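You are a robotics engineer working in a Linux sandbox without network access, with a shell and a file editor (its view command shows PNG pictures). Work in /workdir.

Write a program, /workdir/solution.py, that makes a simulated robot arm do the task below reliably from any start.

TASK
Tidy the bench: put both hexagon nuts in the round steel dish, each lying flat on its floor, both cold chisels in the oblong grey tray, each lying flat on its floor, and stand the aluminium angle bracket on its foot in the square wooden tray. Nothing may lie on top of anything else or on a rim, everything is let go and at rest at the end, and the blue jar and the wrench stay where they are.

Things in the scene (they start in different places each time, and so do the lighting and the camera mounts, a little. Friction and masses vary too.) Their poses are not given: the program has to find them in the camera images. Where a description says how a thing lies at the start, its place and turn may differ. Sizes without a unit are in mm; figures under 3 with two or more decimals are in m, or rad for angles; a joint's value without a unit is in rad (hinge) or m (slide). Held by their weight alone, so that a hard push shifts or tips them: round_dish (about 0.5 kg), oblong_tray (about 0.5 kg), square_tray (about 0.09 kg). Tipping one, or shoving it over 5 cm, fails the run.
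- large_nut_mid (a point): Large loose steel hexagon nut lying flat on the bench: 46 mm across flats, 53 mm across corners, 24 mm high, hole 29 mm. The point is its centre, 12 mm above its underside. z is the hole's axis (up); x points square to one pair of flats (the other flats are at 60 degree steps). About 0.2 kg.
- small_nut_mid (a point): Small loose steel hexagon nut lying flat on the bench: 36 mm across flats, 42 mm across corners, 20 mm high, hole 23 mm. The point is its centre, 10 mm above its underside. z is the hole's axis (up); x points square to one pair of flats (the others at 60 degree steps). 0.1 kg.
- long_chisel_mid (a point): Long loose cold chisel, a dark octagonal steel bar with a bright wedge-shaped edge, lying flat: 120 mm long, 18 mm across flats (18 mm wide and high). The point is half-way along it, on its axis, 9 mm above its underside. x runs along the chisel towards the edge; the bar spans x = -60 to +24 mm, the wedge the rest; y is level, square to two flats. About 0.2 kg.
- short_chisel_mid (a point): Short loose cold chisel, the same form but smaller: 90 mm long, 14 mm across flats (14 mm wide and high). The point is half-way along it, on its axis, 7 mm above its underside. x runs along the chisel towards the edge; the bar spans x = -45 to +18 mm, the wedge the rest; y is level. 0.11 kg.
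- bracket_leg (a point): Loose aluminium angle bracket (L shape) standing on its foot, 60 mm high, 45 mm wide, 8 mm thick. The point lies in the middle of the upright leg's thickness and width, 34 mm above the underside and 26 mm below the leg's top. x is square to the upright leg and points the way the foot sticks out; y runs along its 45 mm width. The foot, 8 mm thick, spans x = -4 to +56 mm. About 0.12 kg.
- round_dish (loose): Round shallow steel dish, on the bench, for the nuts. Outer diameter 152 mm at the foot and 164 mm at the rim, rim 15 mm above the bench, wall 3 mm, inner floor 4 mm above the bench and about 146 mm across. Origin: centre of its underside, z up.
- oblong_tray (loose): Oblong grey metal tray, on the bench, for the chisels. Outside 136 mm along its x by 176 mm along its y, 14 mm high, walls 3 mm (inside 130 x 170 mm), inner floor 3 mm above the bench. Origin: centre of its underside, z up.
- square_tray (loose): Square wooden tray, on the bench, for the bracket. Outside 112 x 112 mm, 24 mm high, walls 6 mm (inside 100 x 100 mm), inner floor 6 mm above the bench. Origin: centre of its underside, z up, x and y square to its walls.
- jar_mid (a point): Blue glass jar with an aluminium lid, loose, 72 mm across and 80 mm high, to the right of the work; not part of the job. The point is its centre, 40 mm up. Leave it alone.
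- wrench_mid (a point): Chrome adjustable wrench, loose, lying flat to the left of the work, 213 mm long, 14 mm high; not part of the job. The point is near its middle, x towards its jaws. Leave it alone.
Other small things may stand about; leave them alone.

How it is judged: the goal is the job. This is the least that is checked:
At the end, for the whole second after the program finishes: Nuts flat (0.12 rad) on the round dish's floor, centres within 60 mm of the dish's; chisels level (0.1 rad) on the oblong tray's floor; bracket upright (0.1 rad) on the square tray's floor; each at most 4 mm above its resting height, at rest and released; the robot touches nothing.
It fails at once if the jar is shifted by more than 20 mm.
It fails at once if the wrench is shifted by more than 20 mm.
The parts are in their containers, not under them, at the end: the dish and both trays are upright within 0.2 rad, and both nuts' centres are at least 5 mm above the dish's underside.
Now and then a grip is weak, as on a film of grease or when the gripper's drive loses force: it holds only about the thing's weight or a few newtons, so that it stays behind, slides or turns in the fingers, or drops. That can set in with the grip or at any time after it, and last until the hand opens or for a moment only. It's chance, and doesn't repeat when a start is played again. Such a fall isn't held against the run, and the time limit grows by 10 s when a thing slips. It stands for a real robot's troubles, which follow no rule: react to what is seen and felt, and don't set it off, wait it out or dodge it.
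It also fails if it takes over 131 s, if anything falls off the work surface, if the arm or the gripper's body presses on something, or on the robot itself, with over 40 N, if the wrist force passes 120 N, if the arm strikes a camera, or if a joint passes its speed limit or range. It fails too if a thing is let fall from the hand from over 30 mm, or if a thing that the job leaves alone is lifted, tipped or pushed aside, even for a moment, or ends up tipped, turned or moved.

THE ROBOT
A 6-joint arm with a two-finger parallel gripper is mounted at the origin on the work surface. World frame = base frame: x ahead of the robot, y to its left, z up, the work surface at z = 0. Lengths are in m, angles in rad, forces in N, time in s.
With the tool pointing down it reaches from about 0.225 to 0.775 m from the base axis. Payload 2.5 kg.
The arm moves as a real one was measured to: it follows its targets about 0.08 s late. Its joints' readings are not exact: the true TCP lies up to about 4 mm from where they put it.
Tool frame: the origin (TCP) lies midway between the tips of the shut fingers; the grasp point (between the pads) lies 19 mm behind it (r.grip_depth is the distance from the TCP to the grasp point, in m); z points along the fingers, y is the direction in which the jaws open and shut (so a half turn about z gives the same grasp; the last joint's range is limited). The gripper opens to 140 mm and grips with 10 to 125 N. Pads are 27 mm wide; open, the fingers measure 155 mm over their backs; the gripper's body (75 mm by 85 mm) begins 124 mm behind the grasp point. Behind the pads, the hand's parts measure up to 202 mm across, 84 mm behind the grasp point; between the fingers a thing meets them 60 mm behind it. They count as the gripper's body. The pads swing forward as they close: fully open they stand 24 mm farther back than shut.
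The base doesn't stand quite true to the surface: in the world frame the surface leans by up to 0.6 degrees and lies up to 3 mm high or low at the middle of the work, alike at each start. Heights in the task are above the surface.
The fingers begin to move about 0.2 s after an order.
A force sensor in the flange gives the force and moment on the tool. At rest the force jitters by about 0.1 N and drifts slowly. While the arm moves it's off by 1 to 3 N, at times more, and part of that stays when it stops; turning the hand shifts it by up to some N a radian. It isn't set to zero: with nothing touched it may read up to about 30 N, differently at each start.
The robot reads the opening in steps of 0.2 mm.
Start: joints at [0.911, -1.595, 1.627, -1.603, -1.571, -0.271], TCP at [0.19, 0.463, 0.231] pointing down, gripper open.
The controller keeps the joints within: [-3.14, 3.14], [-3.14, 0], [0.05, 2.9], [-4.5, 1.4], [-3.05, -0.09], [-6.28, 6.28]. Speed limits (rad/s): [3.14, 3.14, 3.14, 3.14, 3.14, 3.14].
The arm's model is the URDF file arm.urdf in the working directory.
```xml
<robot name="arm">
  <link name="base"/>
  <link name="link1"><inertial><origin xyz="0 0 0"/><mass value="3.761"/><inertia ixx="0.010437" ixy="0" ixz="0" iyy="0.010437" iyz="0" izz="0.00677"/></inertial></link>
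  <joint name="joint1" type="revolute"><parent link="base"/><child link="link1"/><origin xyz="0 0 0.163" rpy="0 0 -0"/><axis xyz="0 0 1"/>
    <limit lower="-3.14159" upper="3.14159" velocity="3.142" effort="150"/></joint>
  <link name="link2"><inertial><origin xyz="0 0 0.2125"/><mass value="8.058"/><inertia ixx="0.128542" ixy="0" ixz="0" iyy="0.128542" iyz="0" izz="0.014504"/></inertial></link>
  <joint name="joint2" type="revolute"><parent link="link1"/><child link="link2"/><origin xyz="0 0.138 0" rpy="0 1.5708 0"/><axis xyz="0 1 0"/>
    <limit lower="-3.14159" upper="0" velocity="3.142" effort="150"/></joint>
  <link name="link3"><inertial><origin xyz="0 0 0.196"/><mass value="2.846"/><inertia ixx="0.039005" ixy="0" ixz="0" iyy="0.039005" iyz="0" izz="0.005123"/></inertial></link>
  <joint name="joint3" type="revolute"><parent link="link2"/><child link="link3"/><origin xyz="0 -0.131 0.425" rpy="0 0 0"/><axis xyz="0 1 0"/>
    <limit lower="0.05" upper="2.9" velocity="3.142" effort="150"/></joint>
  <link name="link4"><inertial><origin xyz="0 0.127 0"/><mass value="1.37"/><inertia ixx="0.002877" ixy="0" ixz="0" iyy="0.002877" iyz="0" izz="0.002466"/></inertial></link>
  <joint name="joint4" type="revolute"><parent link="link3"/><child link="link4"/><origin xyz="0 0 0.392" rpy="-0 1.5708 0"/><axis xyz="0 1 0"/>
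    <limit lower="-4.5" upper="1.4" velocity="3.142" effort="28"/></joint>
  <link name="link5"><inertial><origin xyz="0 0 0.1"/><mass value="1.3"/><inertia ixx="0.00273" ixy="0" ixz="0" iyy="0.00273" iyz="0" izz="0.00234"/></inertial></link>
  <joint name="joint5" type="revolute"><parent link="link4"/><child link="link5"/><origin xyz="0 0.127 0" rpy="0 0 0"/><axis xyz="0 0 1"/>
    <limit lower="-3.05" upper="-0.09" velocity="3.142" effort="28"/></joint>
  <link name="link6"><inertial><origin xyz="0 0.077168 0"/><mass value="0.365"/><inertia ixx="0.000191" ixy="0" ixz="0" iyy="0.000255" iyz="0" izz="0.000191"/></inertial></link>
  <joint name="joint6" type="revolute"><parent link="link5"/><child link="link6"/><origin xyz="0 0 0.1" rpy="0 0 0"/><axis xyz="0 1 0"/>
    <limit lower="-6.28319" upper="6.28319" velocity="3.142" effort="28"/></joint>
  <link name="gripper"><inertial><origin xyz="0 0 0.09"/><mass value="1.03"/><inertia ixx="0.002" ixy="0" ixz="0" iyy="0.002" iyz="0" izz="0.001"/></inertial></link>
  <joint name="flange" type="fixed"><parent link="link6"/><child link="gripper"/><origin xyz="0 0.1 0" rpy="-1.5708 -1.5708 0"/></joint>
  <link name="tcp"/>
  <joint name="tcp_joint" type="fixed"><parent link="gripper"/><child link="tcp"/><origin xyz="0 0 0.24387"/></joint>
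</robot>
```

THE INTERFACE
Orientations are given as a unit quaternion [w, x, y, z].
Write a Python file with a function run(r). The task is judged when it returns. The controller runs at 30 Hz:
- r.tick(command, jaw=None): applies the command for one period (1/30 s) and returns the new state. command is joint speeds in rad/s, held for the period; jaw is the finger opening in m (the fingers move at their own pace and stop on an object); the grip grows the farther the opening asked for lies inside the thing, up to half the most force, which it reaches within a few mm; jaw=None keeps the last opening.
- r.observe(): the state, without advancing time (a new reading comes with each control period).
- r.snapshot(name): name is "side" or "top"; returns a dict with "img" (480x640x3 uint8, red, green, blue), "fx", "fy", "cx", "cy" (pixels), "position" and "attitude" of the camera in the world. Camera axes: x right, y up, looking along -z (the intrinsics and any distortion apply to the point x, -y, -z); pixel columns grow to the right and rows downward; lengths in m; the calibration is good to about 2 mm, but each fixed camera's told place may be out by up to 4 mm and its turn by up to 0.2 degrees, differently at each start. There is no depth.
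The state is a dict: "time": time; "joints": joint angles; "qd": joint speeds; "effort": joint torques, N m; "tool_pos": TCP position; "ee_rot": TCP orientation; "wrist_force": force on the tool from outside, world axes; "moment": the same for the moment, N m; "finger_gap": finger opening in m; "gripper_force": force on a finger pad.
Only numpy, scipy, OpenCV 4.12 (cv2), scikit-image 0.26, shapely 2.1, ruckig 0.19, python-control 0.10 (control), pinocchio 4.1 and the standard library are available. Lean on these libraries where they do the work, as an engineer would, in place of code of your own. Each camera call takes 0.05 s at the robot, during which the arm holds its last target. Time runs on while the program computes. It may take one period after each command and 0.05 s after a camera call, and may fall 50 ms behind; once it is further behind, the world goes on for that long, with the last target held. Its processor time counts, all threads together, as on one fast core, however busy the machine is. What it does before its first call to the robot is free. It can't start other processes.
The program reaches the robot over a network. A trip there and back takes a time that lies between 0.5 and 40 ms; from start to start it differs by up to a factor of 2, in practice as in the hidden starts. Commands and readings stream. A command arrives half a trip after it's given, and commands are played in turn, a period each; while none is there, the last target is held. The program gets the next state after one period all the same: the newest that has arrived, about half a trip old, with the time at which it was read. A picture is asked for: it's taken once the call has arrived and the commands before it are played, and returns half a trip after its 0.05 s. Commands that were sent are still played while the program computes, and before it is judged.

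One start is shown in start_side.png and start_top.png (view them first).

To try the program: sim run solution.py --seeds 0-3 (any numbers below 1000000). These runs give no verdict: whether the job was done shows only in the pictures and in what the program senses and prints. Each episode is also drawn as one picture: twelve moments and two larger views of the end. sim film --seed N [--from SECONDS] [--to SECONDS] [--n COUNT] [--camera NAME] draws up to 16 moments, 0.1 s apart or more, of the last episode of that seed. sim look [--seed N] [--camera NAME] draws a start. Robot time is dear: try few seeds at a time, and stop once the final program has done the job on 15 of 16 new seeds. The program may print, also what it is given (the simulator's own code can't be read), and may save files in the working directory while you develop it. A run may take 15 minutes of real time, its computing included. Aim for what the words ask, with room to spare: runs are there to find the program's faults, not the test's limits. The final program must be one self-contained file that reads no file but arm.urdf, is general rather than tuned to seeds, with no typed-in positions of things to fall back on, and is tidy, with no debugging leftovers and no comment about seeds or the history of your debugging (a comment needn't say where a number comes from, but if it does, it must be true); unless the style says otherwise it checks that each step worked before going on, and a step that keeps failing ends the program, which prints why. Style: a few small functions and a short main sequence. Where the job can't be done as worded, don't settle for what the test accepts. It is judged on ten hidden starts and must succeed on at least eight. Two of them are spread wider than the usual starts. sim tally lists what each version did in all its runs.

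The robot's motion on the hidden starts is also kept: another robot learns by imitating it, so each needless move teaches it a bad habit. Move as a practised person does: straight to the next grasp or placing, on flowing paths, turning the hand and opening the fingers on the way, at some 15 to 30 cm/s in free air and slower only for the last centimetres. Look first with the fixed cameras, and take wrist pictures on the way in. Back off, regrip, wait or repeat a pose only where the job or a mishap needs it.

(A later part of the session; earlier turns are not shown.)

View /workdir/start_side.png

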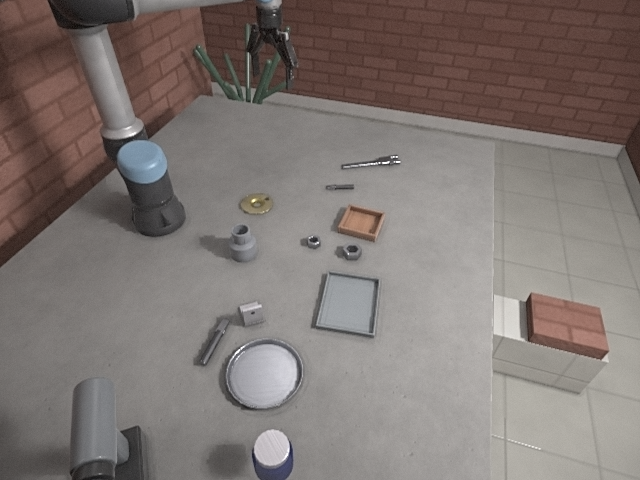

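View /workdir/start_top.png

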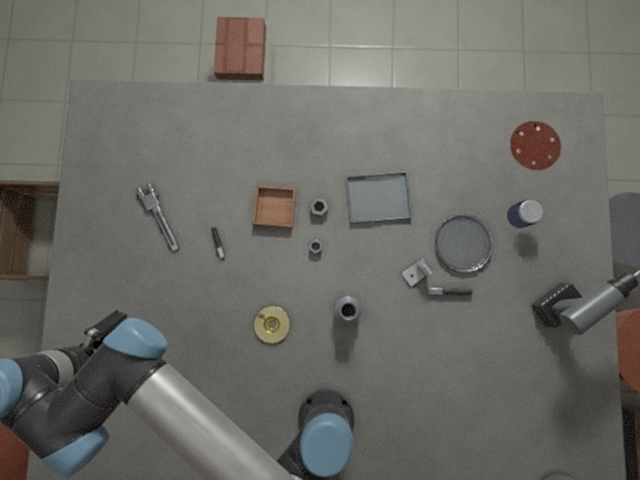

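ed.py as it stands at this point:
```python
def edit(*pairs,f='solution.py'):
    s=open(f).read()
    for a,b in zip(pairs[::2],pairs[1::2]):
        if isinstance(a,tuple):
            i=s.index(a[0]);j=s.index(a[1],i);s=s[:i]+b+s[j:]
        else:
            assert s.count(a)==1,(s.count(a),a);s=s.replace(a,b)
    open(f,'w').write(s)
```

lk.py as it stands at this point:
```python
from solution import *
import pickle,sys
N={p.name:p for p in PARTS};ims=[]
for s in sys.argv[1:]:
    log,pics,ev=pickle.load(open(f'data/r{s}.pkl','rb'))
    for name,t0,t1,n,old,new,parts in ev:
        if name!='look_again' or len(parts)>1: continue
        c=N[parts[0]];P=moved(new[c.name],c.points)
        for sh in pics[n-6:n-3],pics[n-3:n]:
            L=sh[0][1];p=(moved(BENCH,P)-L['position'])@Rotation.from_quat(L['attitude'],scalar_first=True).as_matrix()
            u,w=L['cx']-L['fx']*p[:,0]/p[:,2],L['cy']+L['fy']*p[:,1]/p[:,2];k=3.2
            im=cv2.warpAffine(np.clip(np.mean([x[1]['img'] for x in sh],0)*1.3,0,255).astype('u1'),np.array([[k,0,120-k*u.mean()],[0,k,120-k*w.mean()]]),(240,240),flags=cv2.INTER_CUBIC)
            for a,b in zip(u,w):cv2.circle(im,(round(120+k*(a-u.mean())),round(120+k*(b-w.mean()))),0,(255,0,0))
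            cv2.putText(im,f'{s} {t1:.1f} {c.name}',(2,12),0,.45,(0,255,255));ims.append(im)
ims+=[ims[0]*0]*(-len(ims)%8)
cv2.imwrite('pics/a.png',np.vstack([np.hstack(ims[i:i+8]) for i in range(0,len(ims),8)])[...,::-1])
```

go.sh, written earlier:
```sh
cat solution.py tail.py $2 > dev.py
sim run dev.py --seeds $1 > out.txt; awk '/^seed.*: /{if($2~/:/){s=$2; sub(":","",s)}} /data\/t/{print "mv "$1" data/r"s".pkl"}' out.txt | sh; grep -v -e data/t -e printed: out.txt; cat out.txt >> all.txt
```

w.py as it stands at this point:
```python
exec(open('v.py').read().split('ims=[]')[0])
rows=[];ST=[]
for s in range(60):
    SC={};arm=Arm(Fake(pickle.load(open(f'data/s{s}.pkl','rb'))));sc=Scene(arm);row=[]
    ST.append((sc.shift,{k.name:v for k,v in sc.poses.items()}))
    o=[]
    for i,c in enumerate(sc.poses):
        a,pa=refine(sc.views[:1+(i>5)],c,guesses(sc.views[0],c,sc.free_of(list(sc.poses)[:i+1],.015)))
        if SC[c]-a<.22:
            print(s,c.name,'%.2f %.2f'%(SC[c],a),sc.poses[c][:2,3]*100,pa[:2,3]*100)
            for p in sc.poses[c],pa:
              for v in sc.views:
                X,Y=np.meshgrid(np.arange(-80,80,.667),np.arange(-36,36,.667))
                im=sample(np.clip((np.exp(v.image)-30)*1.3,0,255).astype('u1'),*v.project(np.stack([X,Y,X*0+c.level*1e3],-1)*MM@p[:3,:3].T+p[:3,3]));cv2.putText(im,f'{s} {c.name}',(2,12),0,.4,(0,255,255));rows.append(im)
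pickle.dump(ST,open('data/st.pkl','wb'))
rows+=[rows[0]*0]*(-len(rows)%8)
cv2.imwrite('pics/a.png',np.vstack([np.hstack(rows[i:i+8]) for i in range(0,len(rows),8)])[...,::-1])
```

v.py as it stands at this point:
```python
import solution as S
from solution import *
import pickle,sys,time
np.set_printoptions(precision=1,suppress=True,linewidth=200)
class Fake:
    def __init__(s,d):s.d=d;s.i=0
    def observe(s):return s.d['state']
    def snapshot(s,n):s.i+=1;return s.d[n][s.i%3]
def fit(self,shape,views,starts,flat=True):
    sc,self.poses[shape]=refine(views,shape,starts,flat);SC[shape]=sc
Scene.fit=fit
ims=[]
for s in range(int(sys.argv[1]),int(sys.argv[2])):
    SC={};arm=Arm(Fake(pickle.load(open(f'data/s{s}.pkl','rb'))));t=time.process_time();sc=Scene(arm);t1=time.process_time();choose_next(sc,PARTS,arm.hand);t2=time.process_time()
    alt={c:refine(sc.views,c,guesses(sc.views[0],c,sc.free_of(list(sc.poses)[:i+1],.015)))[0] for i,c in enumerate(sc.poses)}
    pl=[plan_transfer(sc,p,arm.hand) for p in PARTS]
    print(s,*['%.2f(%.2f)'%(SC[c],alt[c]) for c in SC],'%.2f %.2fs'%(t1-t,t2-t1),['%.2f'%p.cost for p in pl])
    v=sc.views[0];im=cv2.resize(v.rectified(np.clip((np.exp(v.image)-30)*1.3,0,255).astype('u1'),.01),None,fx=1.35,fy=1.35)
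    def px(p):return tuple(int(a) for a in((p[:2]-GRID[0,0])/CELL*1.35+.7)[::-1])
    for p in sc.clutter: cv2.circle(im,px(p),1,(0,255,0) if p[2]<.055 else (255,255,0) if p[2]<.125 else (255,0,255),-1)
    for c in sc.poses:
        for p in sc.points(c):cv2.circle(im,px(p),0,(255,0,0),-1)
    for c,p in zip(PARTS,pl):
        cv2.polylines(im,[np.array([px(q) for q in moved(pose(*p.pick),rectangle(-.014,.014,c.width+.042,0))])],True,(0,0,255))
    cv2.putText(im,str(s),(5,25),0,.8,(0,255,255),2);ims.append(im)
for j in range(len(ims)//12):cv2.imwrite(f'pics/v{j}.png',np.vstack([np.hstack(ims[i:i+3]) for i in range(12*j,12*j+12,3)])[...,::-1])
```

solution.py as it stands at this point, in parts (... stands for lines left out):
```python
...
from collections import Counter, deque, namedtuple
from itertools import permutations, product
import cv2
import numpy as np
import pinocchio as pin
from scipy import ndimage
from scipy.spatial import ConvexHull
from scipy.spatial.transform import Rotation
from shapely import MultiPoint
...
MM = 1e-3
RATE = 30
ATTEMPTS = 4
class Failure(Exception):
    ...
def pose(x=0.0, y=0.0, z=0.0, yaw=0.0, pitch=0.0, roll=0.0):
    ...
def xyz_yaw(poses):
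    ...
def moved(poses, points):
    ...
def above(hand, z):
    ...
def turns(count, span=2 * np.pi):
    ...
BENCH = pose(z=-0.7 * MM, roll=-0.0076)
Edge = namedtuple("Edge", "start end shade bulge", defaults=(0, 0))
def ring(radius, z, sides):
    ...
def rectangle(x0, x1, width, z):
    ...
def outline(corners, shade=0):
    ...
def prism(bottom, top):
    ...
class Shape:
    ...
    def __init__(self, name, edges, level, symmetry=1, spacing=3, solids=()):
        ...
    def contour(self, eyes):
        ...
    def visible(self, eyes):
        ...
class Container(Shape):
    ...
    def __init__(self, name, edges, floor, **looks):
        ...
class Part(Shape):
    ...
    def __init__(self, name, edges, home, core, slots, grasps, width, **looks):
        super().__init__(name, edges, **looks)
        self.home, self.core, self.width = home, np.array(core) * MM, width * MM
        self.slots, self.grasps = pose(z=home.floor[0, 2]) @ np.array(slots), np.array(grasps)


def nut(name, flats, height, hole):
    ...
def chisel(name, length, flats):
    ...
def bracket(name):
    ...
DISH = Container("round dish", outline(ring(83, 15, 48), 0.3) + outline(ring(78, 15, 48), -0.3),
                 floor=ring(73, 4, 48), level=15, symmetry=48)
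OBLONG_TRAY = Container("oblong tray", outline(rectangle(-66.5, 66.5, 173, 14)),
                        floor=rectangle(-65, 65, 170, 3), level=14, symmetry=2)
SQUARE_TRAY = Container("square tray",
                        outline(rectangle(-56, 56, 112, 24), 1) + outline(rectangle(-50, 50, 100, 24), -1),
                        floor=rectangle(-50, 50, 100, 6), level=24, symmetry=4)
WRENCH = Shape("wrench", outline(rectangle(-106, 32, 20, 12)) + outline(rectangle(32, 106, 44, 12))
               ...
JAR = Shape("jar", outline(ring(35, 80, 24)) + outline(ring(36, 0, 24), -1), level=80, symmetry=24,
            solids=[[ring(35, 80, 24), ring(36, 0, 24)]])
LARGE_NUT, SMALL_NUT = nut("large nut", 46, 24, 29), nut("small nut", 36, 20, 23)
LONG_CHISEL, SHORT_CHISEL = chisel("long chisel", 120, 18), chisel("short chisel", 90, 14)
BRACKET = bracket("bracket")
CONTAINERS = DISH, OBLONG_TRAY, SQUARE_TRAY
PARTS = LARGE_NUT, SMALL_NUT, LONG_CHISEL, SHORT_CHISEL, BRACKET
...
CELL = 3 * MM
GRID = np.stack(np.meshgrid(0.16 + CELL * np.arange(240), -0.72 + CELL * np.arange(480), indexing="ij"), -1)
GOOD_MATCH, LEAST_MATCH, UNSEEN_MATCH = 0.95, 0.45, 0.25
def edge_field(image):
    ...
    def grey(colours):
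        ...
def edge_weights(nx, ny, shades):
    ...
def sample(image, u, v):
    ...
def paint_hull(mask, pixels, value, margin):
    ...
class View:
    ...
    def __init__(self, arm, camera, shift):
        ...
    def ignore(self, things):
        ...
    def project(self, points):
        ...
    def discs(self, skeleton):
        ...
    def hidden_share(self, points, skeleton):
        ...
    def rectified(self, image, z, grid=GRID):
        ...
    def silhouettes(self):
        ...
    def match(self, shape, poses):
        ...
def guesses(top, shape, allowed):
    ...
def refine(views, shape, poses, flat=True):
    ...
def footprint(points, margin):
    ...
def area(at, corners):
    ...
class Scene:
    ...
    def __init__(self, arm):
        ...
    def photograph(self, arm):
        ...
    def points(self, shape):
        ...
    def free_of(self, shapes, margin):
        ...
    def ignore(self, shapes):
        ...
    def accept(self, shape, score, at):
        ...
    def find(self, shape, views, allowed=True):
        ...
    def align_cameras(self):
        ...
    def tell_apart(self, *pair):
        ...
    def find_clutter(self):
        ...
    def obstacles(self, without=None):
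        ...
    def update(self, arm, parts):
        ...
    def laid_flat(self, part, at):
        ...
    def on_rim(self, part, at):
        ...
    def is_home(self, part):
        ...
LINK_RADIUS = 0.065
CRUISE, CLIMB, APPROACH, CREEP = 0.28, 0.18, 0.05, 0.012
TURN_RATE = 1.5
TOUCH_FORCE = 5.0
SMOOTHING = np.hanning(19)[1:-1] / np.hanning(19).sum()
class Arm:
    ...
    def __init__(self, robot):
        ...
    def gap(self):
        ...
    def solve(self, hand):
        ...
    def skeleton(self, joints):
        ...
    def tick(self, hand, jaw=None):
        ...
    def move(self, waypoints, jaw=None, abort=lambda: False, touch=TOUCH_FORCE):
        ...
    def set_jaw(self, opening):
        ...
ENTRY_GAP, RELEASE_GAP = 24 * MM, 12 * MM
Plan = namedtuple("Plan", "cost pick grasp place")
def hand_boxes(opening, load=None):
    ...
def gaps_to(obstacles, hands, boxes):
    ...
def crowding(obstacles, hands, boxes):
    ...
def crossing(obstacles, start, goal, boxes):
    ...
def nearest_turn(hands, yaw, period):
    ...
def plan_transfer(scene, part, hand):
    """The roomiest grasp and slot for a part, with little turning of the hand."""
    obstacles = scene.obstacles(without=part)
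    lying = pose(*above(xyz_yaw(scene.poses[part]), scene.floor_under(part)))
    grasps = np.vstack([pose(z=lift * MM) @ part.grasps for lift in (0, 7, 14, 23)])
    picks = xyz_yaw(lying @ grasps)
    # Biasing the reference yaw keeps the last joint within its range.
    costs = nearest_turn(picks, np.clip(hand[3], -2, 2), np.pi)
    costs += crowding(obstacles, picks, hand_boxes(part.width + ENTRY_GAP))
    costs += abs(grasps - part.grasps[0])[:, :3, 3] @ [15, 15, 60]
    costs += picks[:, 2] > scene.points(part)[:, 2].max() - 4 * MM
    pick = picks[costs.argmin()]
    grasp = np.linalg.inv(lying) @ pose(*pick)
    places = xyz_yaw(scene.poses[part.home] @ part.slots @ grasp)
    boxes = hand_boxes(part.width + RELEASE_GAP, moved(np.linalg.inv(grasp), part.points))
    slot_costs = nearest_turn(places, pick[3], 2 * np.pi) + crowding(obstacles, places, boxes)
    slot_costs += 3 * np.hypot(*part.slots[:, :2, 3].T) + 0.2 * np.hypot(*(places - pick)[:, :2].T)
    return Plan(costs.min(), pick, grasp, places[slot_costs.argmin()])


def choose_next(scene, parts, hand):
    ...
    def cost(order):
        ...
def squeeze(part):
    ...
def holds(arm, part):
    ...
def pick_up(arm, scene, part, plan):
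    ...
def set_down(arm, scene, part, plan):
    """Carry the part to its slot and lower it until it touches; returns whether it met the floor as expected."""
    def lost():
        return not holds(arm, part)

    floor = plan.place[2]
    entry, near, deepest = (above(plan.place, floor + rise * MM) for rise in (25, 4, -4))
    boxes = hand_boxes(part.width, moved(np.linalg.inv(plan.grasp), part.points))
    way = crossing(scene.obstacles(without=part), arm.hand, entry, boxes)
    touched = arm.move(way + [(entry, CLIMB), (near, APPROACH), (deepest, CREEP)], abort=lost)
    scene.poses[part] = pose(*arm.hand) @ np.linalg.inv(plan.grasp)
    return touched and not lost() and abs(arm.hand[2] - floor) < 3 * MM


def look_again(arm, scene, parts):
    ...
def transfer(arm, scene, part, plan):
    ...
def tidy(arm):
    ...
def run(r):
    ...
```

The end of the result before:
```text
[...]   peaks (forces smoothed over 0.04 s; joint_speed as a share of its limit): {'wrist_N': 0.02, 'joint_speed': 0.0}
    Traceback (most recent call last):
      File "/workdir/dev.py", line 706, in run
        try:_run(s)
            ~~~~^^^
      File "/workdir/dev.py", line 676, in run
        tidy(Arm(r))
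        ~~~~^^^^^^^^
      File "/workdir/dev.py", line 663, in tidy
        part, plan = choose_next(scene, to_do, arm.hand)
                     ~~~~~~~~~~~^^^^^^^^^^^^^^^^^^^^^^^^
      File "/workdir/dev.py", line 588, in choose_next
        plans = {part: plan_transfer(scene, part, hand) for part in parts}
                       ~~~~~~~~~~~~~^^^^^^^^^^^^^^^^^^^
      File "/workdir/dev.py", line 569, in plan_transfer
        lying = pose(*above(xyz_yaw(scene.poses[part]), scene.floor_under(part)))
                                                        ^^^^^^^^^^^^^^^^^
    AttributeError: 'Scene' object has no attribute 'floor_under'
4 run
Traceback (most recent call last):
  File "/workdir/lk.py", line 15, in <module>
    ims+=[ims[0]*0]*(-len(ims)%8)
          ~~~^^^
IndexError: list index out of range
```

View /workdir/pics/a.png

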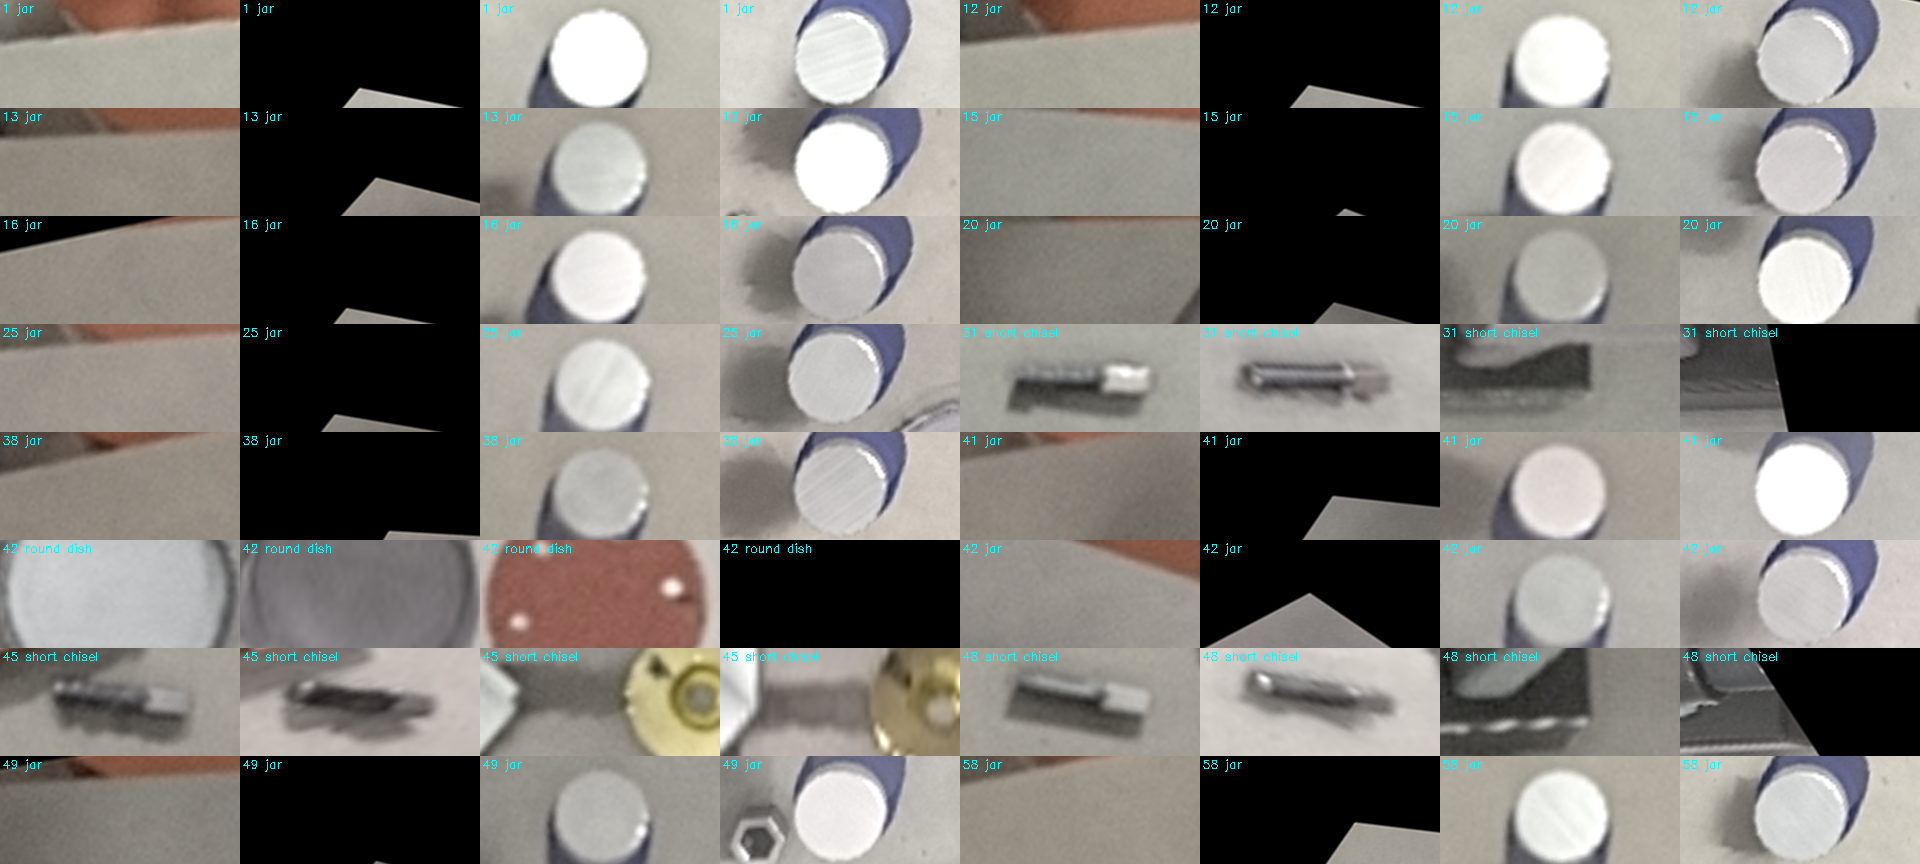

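```bash
cd /workdir; python3 - <<'E'
from ed import edit
edit("    lying = pose(*above(xyz_yaw(scene.poses[part]), scene.floor_under(part)))\n",'''    lying = scene.laid_flat(part, scene.poses[part])
    # A part that lies aslant is aimed at by the spot that comes between the pads.
    x, y, rise = (moved(scene.poses[part], part.hold) - moved(lying, part.hold))[0]
    lying = pose(x, y, max(0, rise - 6 * MM)) @ lying
''',
"np.array(slots), np.array(grasps)\n","np.array(slots), np.array(grasps)\n        self.hold = np.array([[*grasps[0][:2, 3], (grasps[0][2, 3] + self.points[:, 2].max()) / 2]])\n",
"    entry, near, deepest = (above(plan.place, floor + rise * MM) for rise in (25, 4, -4))","    entry, near, deepest = (above(plan.place, z) for z in (floor + 25 * MM, floor + 4 * MM, 0))")
E
OMP_NUM_THREADS=1 python3 v.py 4 5 && sh go.sh 4-7 drop.py && python3 lk.py 4 5 6 7
```

View /workdir/pics/a.png

```text
4 2.62 0.04s ['0.00', '0.00', '0.01', '0.00', '0.03']
seed 4: stopped at 74.72 s: the program stopped with an error, or used up its computing time (74.72 s, 4.03 s of it while the program computed)
  peaks (forces smoothed over 0.04 s; joint_speed as a share of its limit): {'wrist_N': 112.33, 'joint_speed': 0.56}
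    Traceback (most recent call last):
      File "/workdir/dev.py", line 712, in run
    OSError: [Errno 27] File too large
    4.4 pick_up small nut True gap 32.6 F 63 dz 0.0 cost 0.00
    6.2 set_down small nut False gap 24.0 F 0 dz 16.9 cost 0.00
    The small nut was missed or has slipped; looking for it.
    8.1 look small nut d[-247 -258    7] tilt0.06 OUT;
    10.5 pick_up short chisel True gap 9.7 F 63 dz 0.0 cost 0.01
    12.6 set_down short chisel False gap 2.0 F 0 dz 21.8 cost 0.01
    The short chisel was missed or has slipped; looking for it.
    14.5 look short chisel d[-63  41 -25] tilt0.00 OUT;
    17.9 pick_up bracket True gap 6.1 F 63 dz 0.0 cost 0.03
    19.3 set_down bracket False gap 0.0 F 0 dz 25.0 cost 0.03
    The bracket was missed or has slipped; looking for it.
    21.0 look bracket d[ 27  18 -11] tilt0.14;
    24.2 pick_up large nut True gap 43.1 F 64 dz 0.0 cost 0.00
    26.5 set_down large nut False gap 34.6 F 0 dz 43.6 cost 0.00
    The large nut was missed or has slipped; looking for it.
    28.0 look large nut d[  6 -60 -48] tilt0.00 OUT;
    30.9 pick_up long chisel True gap 14.0 F 63 dz 0.0 cost 0.03
    32.7 set_down long chisel False gap 5.9 F 0 dz 20.2 cost 0.03
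    The long chisel was missed or has slipped; looking for it.
    34.6 look long chisel d[-65  -9 -23] tilt0.00 OUT;
    38.3 pick_up small nut True gap 45.9 F 60 dz 24.6 cost 1.01
    40.9 set_down small nut False gap 45.9 F 99 dz 45.5 cost 1.01
    The small nut was missed or has slipped; looking for it.
    42.7 look small nut d[ 17   9 -46] tilt0.00;
    45.3 pick_up large nut False gap 34.2 F 7 dz 69.8 cost 0.84
    The large nut was missed or has slipped; looking for it.
    46.2 look large nut d[0 0 0] tilt0.00 OUT;
    48.7 pick_up large nut True gap 41.8 F 63 dz 0.0 cost 0.84
    50.3 set_down large nut False gap 41.8 F 86 dz 26.9 cost 0.84
    The large nut was missed or has slipped; looking for it.
    52.1 look large nut d[  2   9 -27] tilt0.00;
    55.8 pick_up short chisel True gap 5.8 F 45 dz 12.3 cost 1.01
    56.6 set_down short chisel False gap 3.4 F 44 dz 33.5 cost 1.01
    The short chisel was missed or has slipped; looking for it.
    58.2 look short chisel d[-48  27 -36] tilt0.00 OUT;
    61.0 pick_up short chisel True gap 9.5 F 64 dz 0.0 cost 1.01
    62.8 set_down short chisel True gap 9.5 F 65 dz 0.3 cost 1.01
    65.4 pick_up long chisel False gap 5.9 F 0 dz 16.2 cost 1.00
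    The long chisel was missed or has slipped; looking for it.
    67.2 look long chisel d[-39 -50   0] tilt0.00 OUT;
    69.9 pick_up long chisel True gap 14.0 F 63 dz 0.0 cost 0.00
    71.9 set_down long chisel True gap 14.0 F 64 dz 0.6 cost 0.00
    Stopped: cannot find the small nut in the pictures.
seed 5: ran (16.41 s, 2.6 s of it while the program computed)
  peaks (forces smoothed over 0.04 s; joint_speed as a share of its limit): {'wrist_N': 23.93, 'joint_speed': 0.5}
    4.8 pick_up short chisel True gap 9.5 F 64 dz 0.0 cost 0.03
    6.3 set_down short chisel False gap 2.0 F 0 dz 33.5 cost 0.03
    The short chisel was missed or has slipped; looking for it.
    8.0 look short chisel d[-85  13 -36] tilt0.00 OUT;
    11.1 pick_up small nut True gap 32.8 F 62 dz 0.0 cost 0.01
    12.9 set_down small nut False gap 24.0 F 18 dz 31.7 cost 0.01
    The small nut was missed or has slipped; looking for it.
    Stopped: cannot find the small nut in the pictures.
seed 6: ran (74.6 s, 7.2 s of it while the program computed)
  peaks (forces smoothed over 0.04 s; joint_speed as a share of its limit): {'wrist_N': 19.04, 'joint_speed': 0.53}
    5.3 pick_up bracket True gap 6.1 F 64 dz 0.0 cost 0.02
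    7.1 set_down bracket False gap 0.0 F 0 dz 21.8 cost 0.02
    The bracket was missed or has slipped; looking for it.
    8.7 look bracket d[ 15 -35 -22] tilt0.00;
    11.9 pick_up small nut True gap 32.8 F 63 dz 0.0 cost 0.00
    14.6 set_down small nut False gap 24.0 F 0 dz 47.5 cost 0.00
    The small nut was missed or has slipped; looking for it.
    16.0 look small nut d[-33  81 -52] tilt0.00 OUT;
    18.7 pick_up large nut True gap 43.2 F 63 dz 0.0 cost 0.00
    19.8 set_down large nut False gap 34.0 F 0 dz 36.0 cost 0.00
    The large nut was missed or has slipped; looking for it.
    21.3 look large nut d[-80 -18 -40] tilt0.00 OUT;
    24.1 pick_up large nut True gap 43.2 F 63 dz 0.0 cost 0.00
    25.9 set_down large nut True gap 43.2 F 63 dz 0.4 cost 0.00
    29.2 pick_up small nut True gap 32.6 F 63 dz 0.0 cost 0.20
    31.5 set_down small nut True gap 32.6 F 63 dz 0.6 cost 0.20
    34.8 pick_up long chisel True gap 14.0 F 63 dz 0.0 cost 0.04
    37.2 set_down long chisel False gap 5.9 F 0 dz 57.0 cost 0.04
    The long chisel was missed or has slipped; looking for it.
    38.9 look long chisel d[-23 -98 -60] tilt0.00 OUT;
    41.9 pick_up short chisel True gap 9.5 F 64 dz 0.0 cost 0.03
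    43.6 set_down short chisel False gap 2.0 F 0 dz 33.5 cost 0.03
    The short chisel was missed or has slipped; looking for it.
    45.3 look short chisel d[-95  31 -36] tilt0.00 OUT;
    48.3 pick_up long chisel True gap 17.2 F 60 dz 0.0 cost 0.31
    50.2 set_down long chisel True gap 17.2 F 60 dz -0.9 cost 0.31
    52.6 pick_up short chisel True gap 9.5 F 64 dz 0.0 cost 0.51
    54.5 set_down short chisel True gap 9.5 F 65 dz 0.3 cost 0.51
    56.7 look large nut d[ 0 -1  0] tilt0.00; small nut d[ 2  0 -1] tilt0.00; long chisel d[  16 -257    4] tilt0.00 OUT; short chisel d[1 2 0] tilt0.00; bracket d[0 1 0] tilt0.00;
    61.9 pick_up long chisel False gap 6.1 F 2 dz 0.0 cost 1.01
    The long chisel was missed or has slipped; looking for it.
    64.2 look long chisel d[-16 258  -3] tilt0.00;
    65.9 look large nut d[0 0 0] tilt0.00; small nut d[0 0 0] tilt0.00; long chisel d[-33  26   0] tilt0.00 OUT; short chisel d[0 0 0] tilt0.00; bracket d[-9 -3  0] tilt0.00;
    70.1 pick_up long chisel False gap 5.9 F 0 dz 17.7 cost 1.01
    The long chisel was missed or has slipped; looking for it.
    72.1 look long chisel d[0 0 0] tilt0.00 OUT;
    Stopped: the long chisel is not in the oblong tray after 4 tries.
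seed 7: ran (70.66 s, 4.45 s of it while the program computed)
  peaks (forces smoothed over 0.04 s; joint_speed as a share of its limit): {'wrist_N': 21.51, 'joint_speed': 0.5}
    4.6 pick_up short chisel True gap 9.5 F 64 dz 0.0 cost 0.01
    7.3 set_down short chisel False gap 2.0 F 0 dz 23.4 cost 0.01
    The short chisel was missed or has slipped; looking for it.
    9.4 look short chisel d[-31  59  -4] tilt0.09 OUT;
    12.2 pick_up long chisel True gap 14.0 F 64 dz 0.0 cost 0.01
    14.1 set_down long chisel False gap 5.9 F 0 dz 35.6 cost 0.01
    The long chisel was missed or has slipped; looking for it.
    16.0 look long chisel d[-157   28  -39] tilt0.00 OUT;
    18.8 pick_up long chisel True gap 13.9 F 64 dz 0.0 cost 0.00
    21.0 set_down long chisel True gap 13.9 F 64 dz 0.5 cost 0.00
    23.6 pick_up short chisel True gap 4.1 F 40 dz 0.0 cost 0.01
    24.3 set_down short chisel False gap 3.3 F 26 dz 33.5 cost 0.01
    The short chisel was missed or has slipped; looking for it.
    25.7 look short chisel d[116 -86 -34] tilt0.00 OUT;
    28.4 pick_up large nut True gap 43.1 F 64 dz 0.0 cost 0.01
    30.1 set_down large nut False gap 34.0 F 0 dz 16.9 cost 0.01
    The large nut was missed or has slipped; looking for it.
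    31.8 look large nut d[12 60 -8] tilt0.29 OUT;
    34.8 pick_up bracket True gap 6.1 F 63 dz 0.0 cost 0.01
    37.6 set_down bracket False gap -0.0 F 13 dz 21.7 cost 0.01
    The bracket was missed or has slipped; looking for it.
    39.5 look bracket d[ -7   6 -13] tilt0.10;
    42.5 pick_up small nut True gap 32.8 F 62 dz 0.0 cost 0.00
    45.6 set_down small nut False gap 24.0 F 0 dz 21.8 cost 0.00
    The small nut was missed or has slipped; looking for it.
    47.3 look small nut d[-47 -14 -22] tilt0.00 OUT;
    50.1 pick_up large nut True gap 44.3 F 60 dz 0.0 cost 0.43
    51.5 set_down large nut False gap 44.3 F 61 dz 5.8 cost 0.43
    The large nut was missed or has slipped; looking for it.
    53.2 look large nut d[ 3  0 -6] tilt0.00;
    55.8 pick_up small nut True gap 32.8 F 63 dz 0.0 cost 0.83
    57.4 set_down small nut True gap 32.8 F 64 dz 0.5 cost 0.83
    60.9 pick_up short chisel False gap 2.5 F 12 dz 0.0 cost 1.03
    The short chisel was missed or has slipped; looking for it.
    63.2 look short chisel d[ 1  2 -3] tilt0.00 OUT;
    66.5 pick_up short chisel False gap 2.5 F 12 dz 0.0 cost 1.00
    The short chisel was missed or has slipped; looking for it.
    68.6 look short chisel d[-99 -17   3] tilt0.00 OUT;
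    Stopped: the short chisel is not in the oblong tray after 4 tries.
seed 4 drawn, picture: /workdir/pics/film_77_4.png
seed 5 drawn, picture: /workdir/pics/film_77_5.png
seed 6 drawn, picture: /workdir/pics/film_77_6.png
seed 7 drawn, picture: /workdir/pics/film_77_7.png
4 run
sh: line 1: syntax error near unexpected token `('
sh: line 1: `mv n='data/t%d.pkl'%(s.pics[0][1]['position'][0]*1e9);pickle.dump((s.log,s.pics,s.ev),open(n,'wb'));print(n) data/r4.pkl'
Traceback (most recent call last):
  File "/workdir/lk.py", line 15, in <module>
    ims+=[ims[0]*0]*(-len(ims)%8)
          ~~~^^^
IndexError: list index out of range
```

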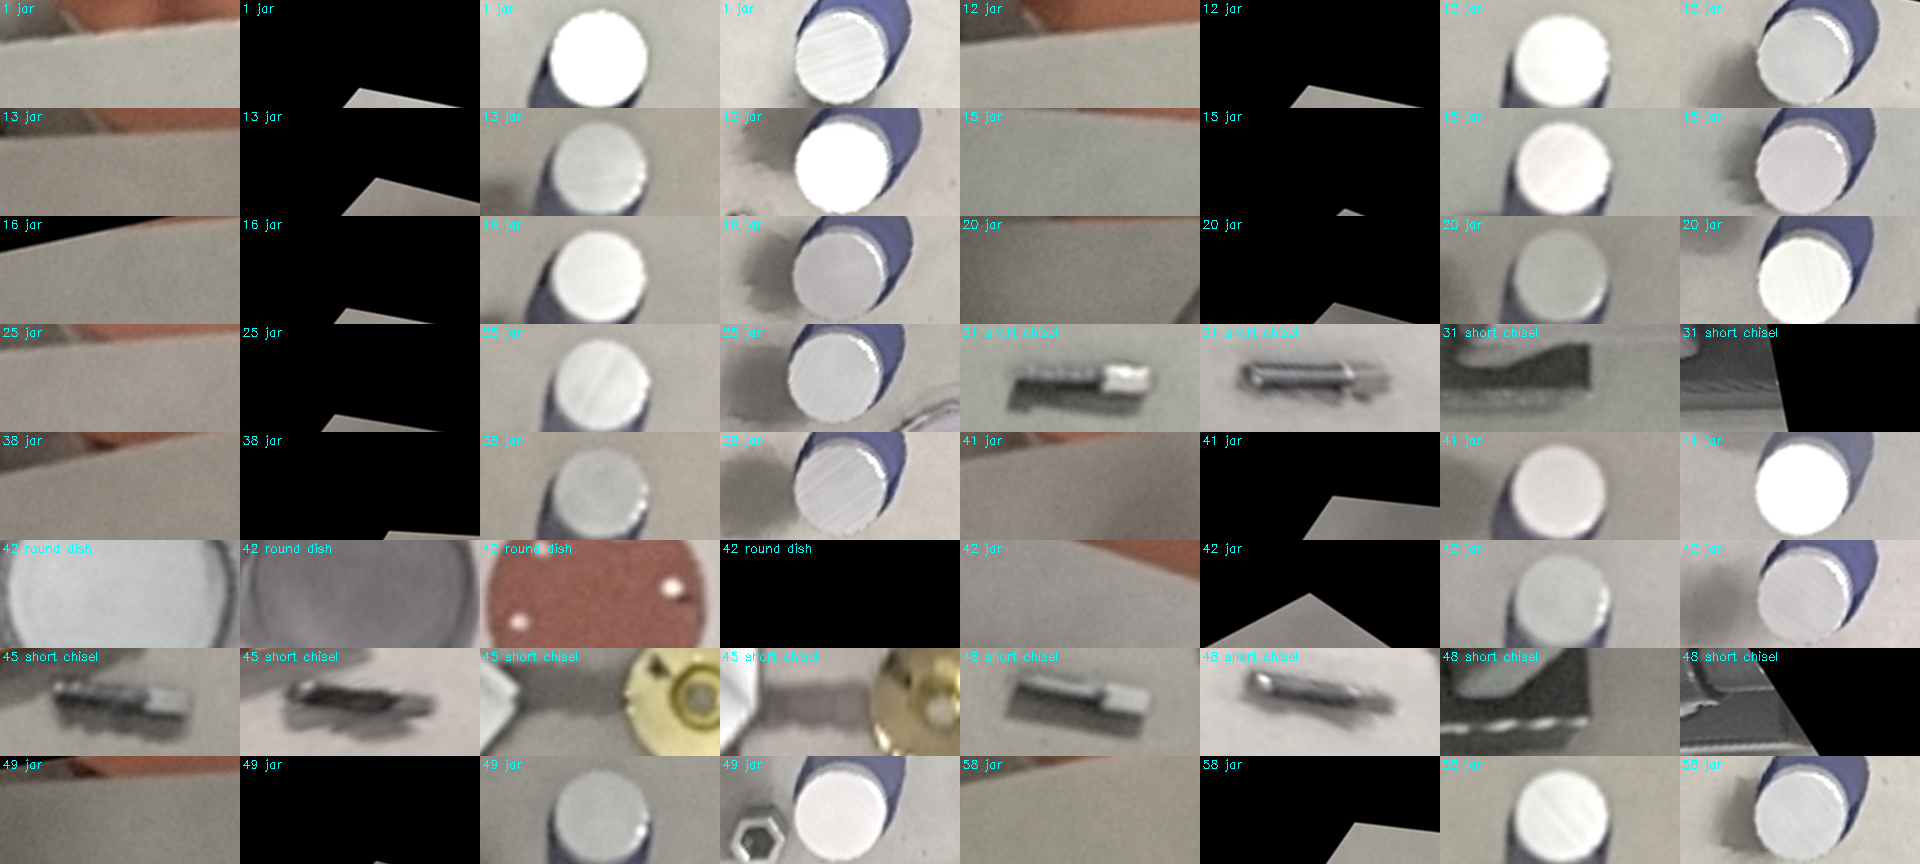

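```bash
cd /workdir; sed -i 's|/data\\/t/{print|/^ *data\\/t/{print|' go.sh; awk '/^seed.*: /{if($2~/:/){s=$2; sub(":","",s)}} /^ *data\/t/{print "mv "$1" data/r"s".pkl"}' out.txt | sh; ls -la data/r* data/t*; python3 lk.py 5 6 7
```

View /workdir/pics/a.png

View /workdir/pics/film_77_4.png

```text
-rw-r--r-- 1 agent agent 17270037 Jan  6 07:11 data/r0.pkl
-rw-r--r-- 1 agent agent 11640651 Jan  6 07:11 data/r1.pkl
-rw-r--r-- 1 agent agent 11687192 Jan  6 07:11 data/r2.pkl
-rw-r--r-- 1 agent agent 33730152 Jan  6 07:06 data/r3.pkl
-rw-r--r-- 1 agent agent  5534275 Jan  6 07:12 data/r4.pkl
-rw-r--r-- 1 agent agent 16823167 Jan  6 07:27 data/r5.pkl
-rw-r--r-- 1 agent agent 56526315 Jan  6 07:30 data/r6.pkl
-rw-r--r-- 1 agent agent 56502698 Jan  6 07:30 data/r7.pkl
-rw-r--r-- 1 agent agent 67108864 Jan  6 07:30 data/t357392208.pkl
```

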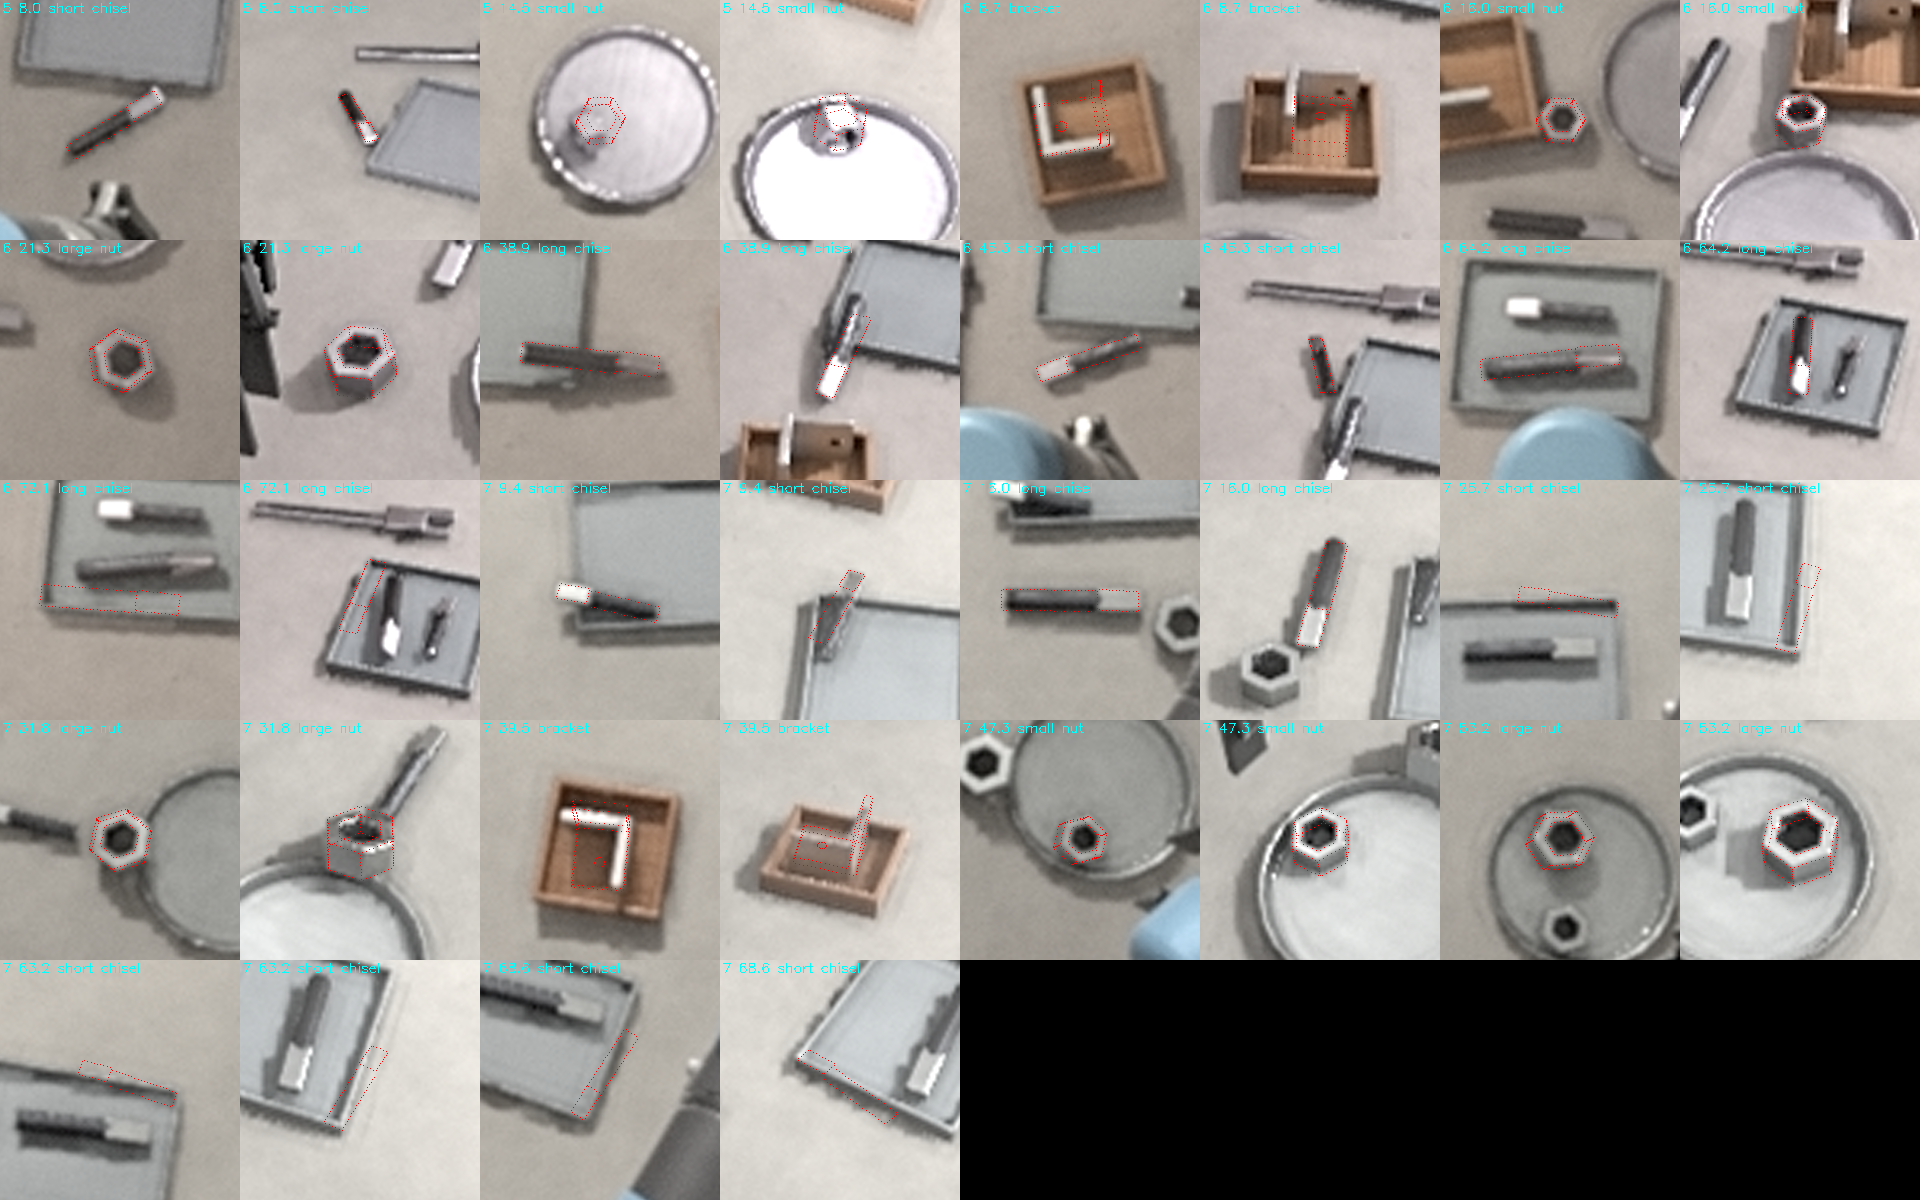

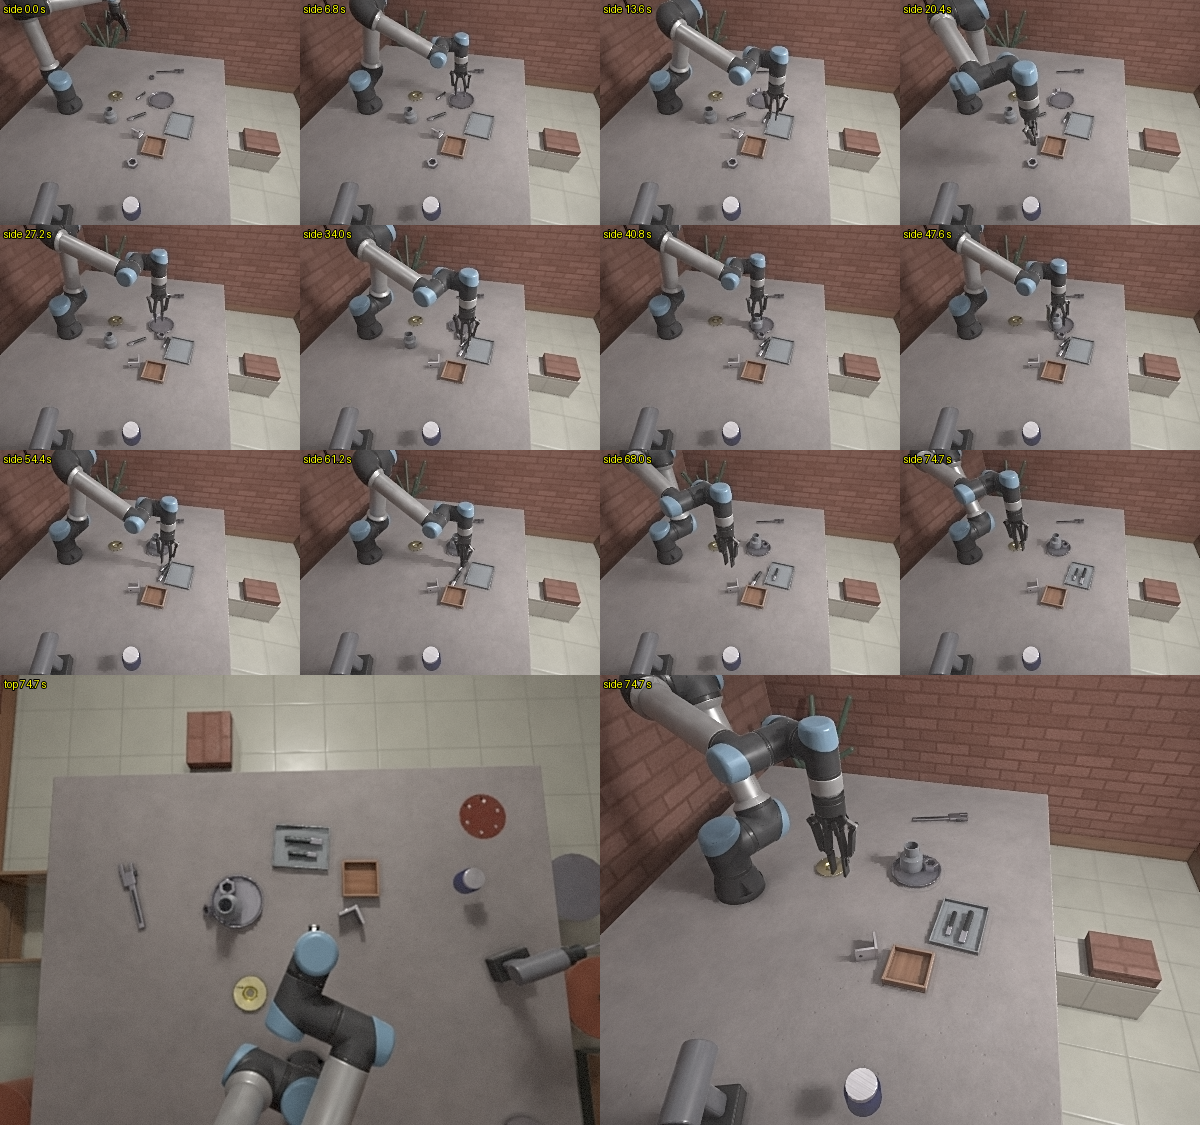

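```bash
cd /workdir; rm data/t*.pkl; cp solution.py v1.py; cat > h.py <<'E'
exec(open('v.py').read().split('ims=[]')[0])
ST=pickle.load(open('data/st.pkl','rb'));A={0:[],1:[],2:[]}
U,W=np.meshgrid(np.arange(-10,70,.2),np.arange(-30,30,.2))
for s in range(60):
    arm=Arm(Fake(pickle.load(open(f'data/s{s}.pkl','rb'))));sh,P=ST[s];p=P['bracket'];t,v=View(arm,'top',sh),View(arm,'side',-sh)
    f=lambda v,X:sample(v.image.mean(-1),*v.project(np.stack(X,-1)*MM@p[:3,:3].T+p[:3,3]))
    A[0].append(f(t,[U-4,W,U*0+8]));e=moved(np.linalg.inv(p),v.eye[None])[0]
    if abs(e[0])>.45:A[1+(e[0]>0)].append(f(v,[U*0+4*np.sign(e[0]),W,U]))
for k in A:
    m=cv2.GaussianBlur(np.mean(A[k],0),(0,0),5);print(k,len(A[k]),U[0,150+m[150,150:320].argmin()])
E
python3 h.py; sed -n '/^class Scene/,/^# -* arm/p' solution.py
```

```text
0 60 39.39999999999982
1 18 46.3999999999998
2 17 47.7999999999998
class Scene:
    """Where everything is."""

    def __init__(self, arm):
        self.poses, self.shift = {}, np.zeros(3)
        self.views = self.first_views = self.photograph(arm)
        top = self.views[0]
        for shape in (*CONTAINERS, WRENCH, BRACKET):
            self.find(shape, [top])
        blue = top.rectified(top.image, 40 * MM) @ [-0.5, -0.5, 1]
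        self.find(JAR, [top], ndimage.maximum_filter(blue > np.median(blue) + 0.15, 15))
        self.align_cameras()
        for shape in (LARGE_NUT, SMALL_NUT, LONG_CHISEL, SHORT_CHISEL):
            self.find(shape, self.views)
        self.tell_apart(LARGE_NUT, SMALL_NUT)
        self.tell_apart(LONG_CHISEL, SHORT_CHISEL)
        self.clutter = self.find_clutter()

    def photograph(self, arm):
        return View(arm, "top", self.shift), View(arm, "side", -self.shift)

    def points(self, shape):
        return moved(self.poses[shape], shape.points)

    def free_of(self, shapes, margin):
        free = np.ones(GRID.shape[:2], bool)
        for shape in shapes:
            free &= ~footprint(self.points(shape), margin)
        return free

    def ignore(self, shapes):
        for view in self.views:
            view.ignore([self.points(shape) for shape in shapes])

    def accept(self, shape, score, at):
        if score < LEAST_MATCH:
            raise Failure(f"cannot find the {shape.name} in the pictures")
        self.poses[shape] = at

    def find(self, shape, views, allowed=True):
        self.ignore(self.poses)
        starts = guesses(views[0], shape, allowed & self.free_of(self.poses, 15 * MM))
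        self.accept(shape, *refine(views, shape, starts))

    def align_cameras(self):
        """Share the cameras' disagreement about the things found so far evenly between them."""
        self.ignore([])
        top, side = self.views
        offsets = np.array([pose(x, y) for x, y in product(np.linspace(-15, 15, 21) * MM, repeat=2)])
        scores = sum(side.match(shape, (offsets @ self.poses[shape])[None]) for shape in (SQUARE_TRAY, BRACKET, JAR))
        self.shift = offsets[scores.argmax(), :3, 3] / 2
        top.eye += self.shift
        side.eye -= self.shift
        for shape, at in self.poses.items():
            self.poses[shape] = refine(self.views, shape, pose(*self.shift) @ at[None])[1]

    def tell_apart(self, *pair):
        """Swap two parts of the same form if each fits the other's place better."""
        self.ignore([shape for shape in self.poses if shape not in pair])
        slides = np.array([pose(x * MM) for x in range(-15, 16, 3)])
        options = [[refine(self.views, part, self.poses[spot] @ slides) for part, spot in zip(pair, spots)]
                   for spots in permutations(pair)]
        for part, (_, at) in zip(pair, max(options, key=lambda fits: sum(score for score, _ in fits))):
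            self.poses[part] = at

    def find_clutter(self):
        """Columns (x, y, height) that both cameras' silhouettes allow outside the known things."""
        grid, heights = GRID[::3, ::3], np.arange(0.01, 0.3, 0.01)
        self.ignore(self.poses)
        inside = np.ones((len(heights), *grid.shape[:2]), bool)
        for view in self.views:
            mask = view.silhouettes()
            inside &= np.array([view.rectified(mask, z, grid) for z in heights]) > 0.5
        standing = ndimage.binary_propagation(inside & (heights == heights[0])[:, None, None], mask=inside)
        tops = (standing * heights[:, None, None]).max(0)
        return np.c_[grid[tops > 0], tops[tops > 0]]

    def obstacles(self, without=None):
        return np.vstack([self.clutter] + [self.points(shape) for shape in self.poses if shape is not without])

    def update(self, arm, parts):
        """Look again for parts that have been handled; they may lie anywhere, even aslant on a rim."""
        self.views = self.photograph(arm)
        top = self.views[0]
        for container in CONTAINERS:
            if not top.hidden_share(self.points(container), arm.skeleton(arm.joints)):
                self.poses[container] = refine(self.views, container, self.poses[container][None])[1]
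        new_edges = top.rectified(top.strength - self.first_views[0].strength, 10 * MM) > 0.04
        changed = ndimage.maximum_filter(new_edges, 11)
        for i, part in enumerate(parts):
            others = [other for other in PARTS if other not in parts[i:]]
            allowed = (changed | footprint(self.points(part), 0)) & self.free_of(others, 3 * MM)
            self.ignore(others + [WRENCH, JAR])
            starts = np.array([self.laid_flat(part, at) for at in guesses(top, part, allowed)])
            score, at = refine(self.views, part, starts)
            if score < GOOD_MATCH or self.on_rim(part, at):
                raised = np.vstack([pose(z=z * MM) @ starts[::2] for z in (3, 10, 18)])
                slant_score, slant_at = refine(self.views, part, raised, flat=False)
                if slant_score > 1.2 * score:
                    score, at = slant_score, slant_at
            self.accept(part, score, at)

    def laid_flat(self, part, at):
        """The pose of the part if it lay level on whichever floor is under it."""
        middle = area(at, part.core).centroid
        floors = [c.floor[0, 2] for c in CONTAINERS if area(self.poses[c], c.floor).contains(middle)]
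        return pose(*above(xyz_yaw(at), max(floors, default=0)))

    def on_rim(self, part, at):
        return any(area(self.poses[c], c.points).boundary.intersects(area(at, part.core)) for c in CONTAINERS)

    def is_home(self, part):
        """Whether the part is over its container's floor, off the rim and off the other parts."""
        core = area(self.poses[part], part.core)
        others = [area(self.poses[other], other.core) for other in PARTS if other is not part]
        return area(self.poses[part.home], part.home.floor).contains(core) and not any(core.intersects(others))


# ---------------------------------------------------------------- arm
```

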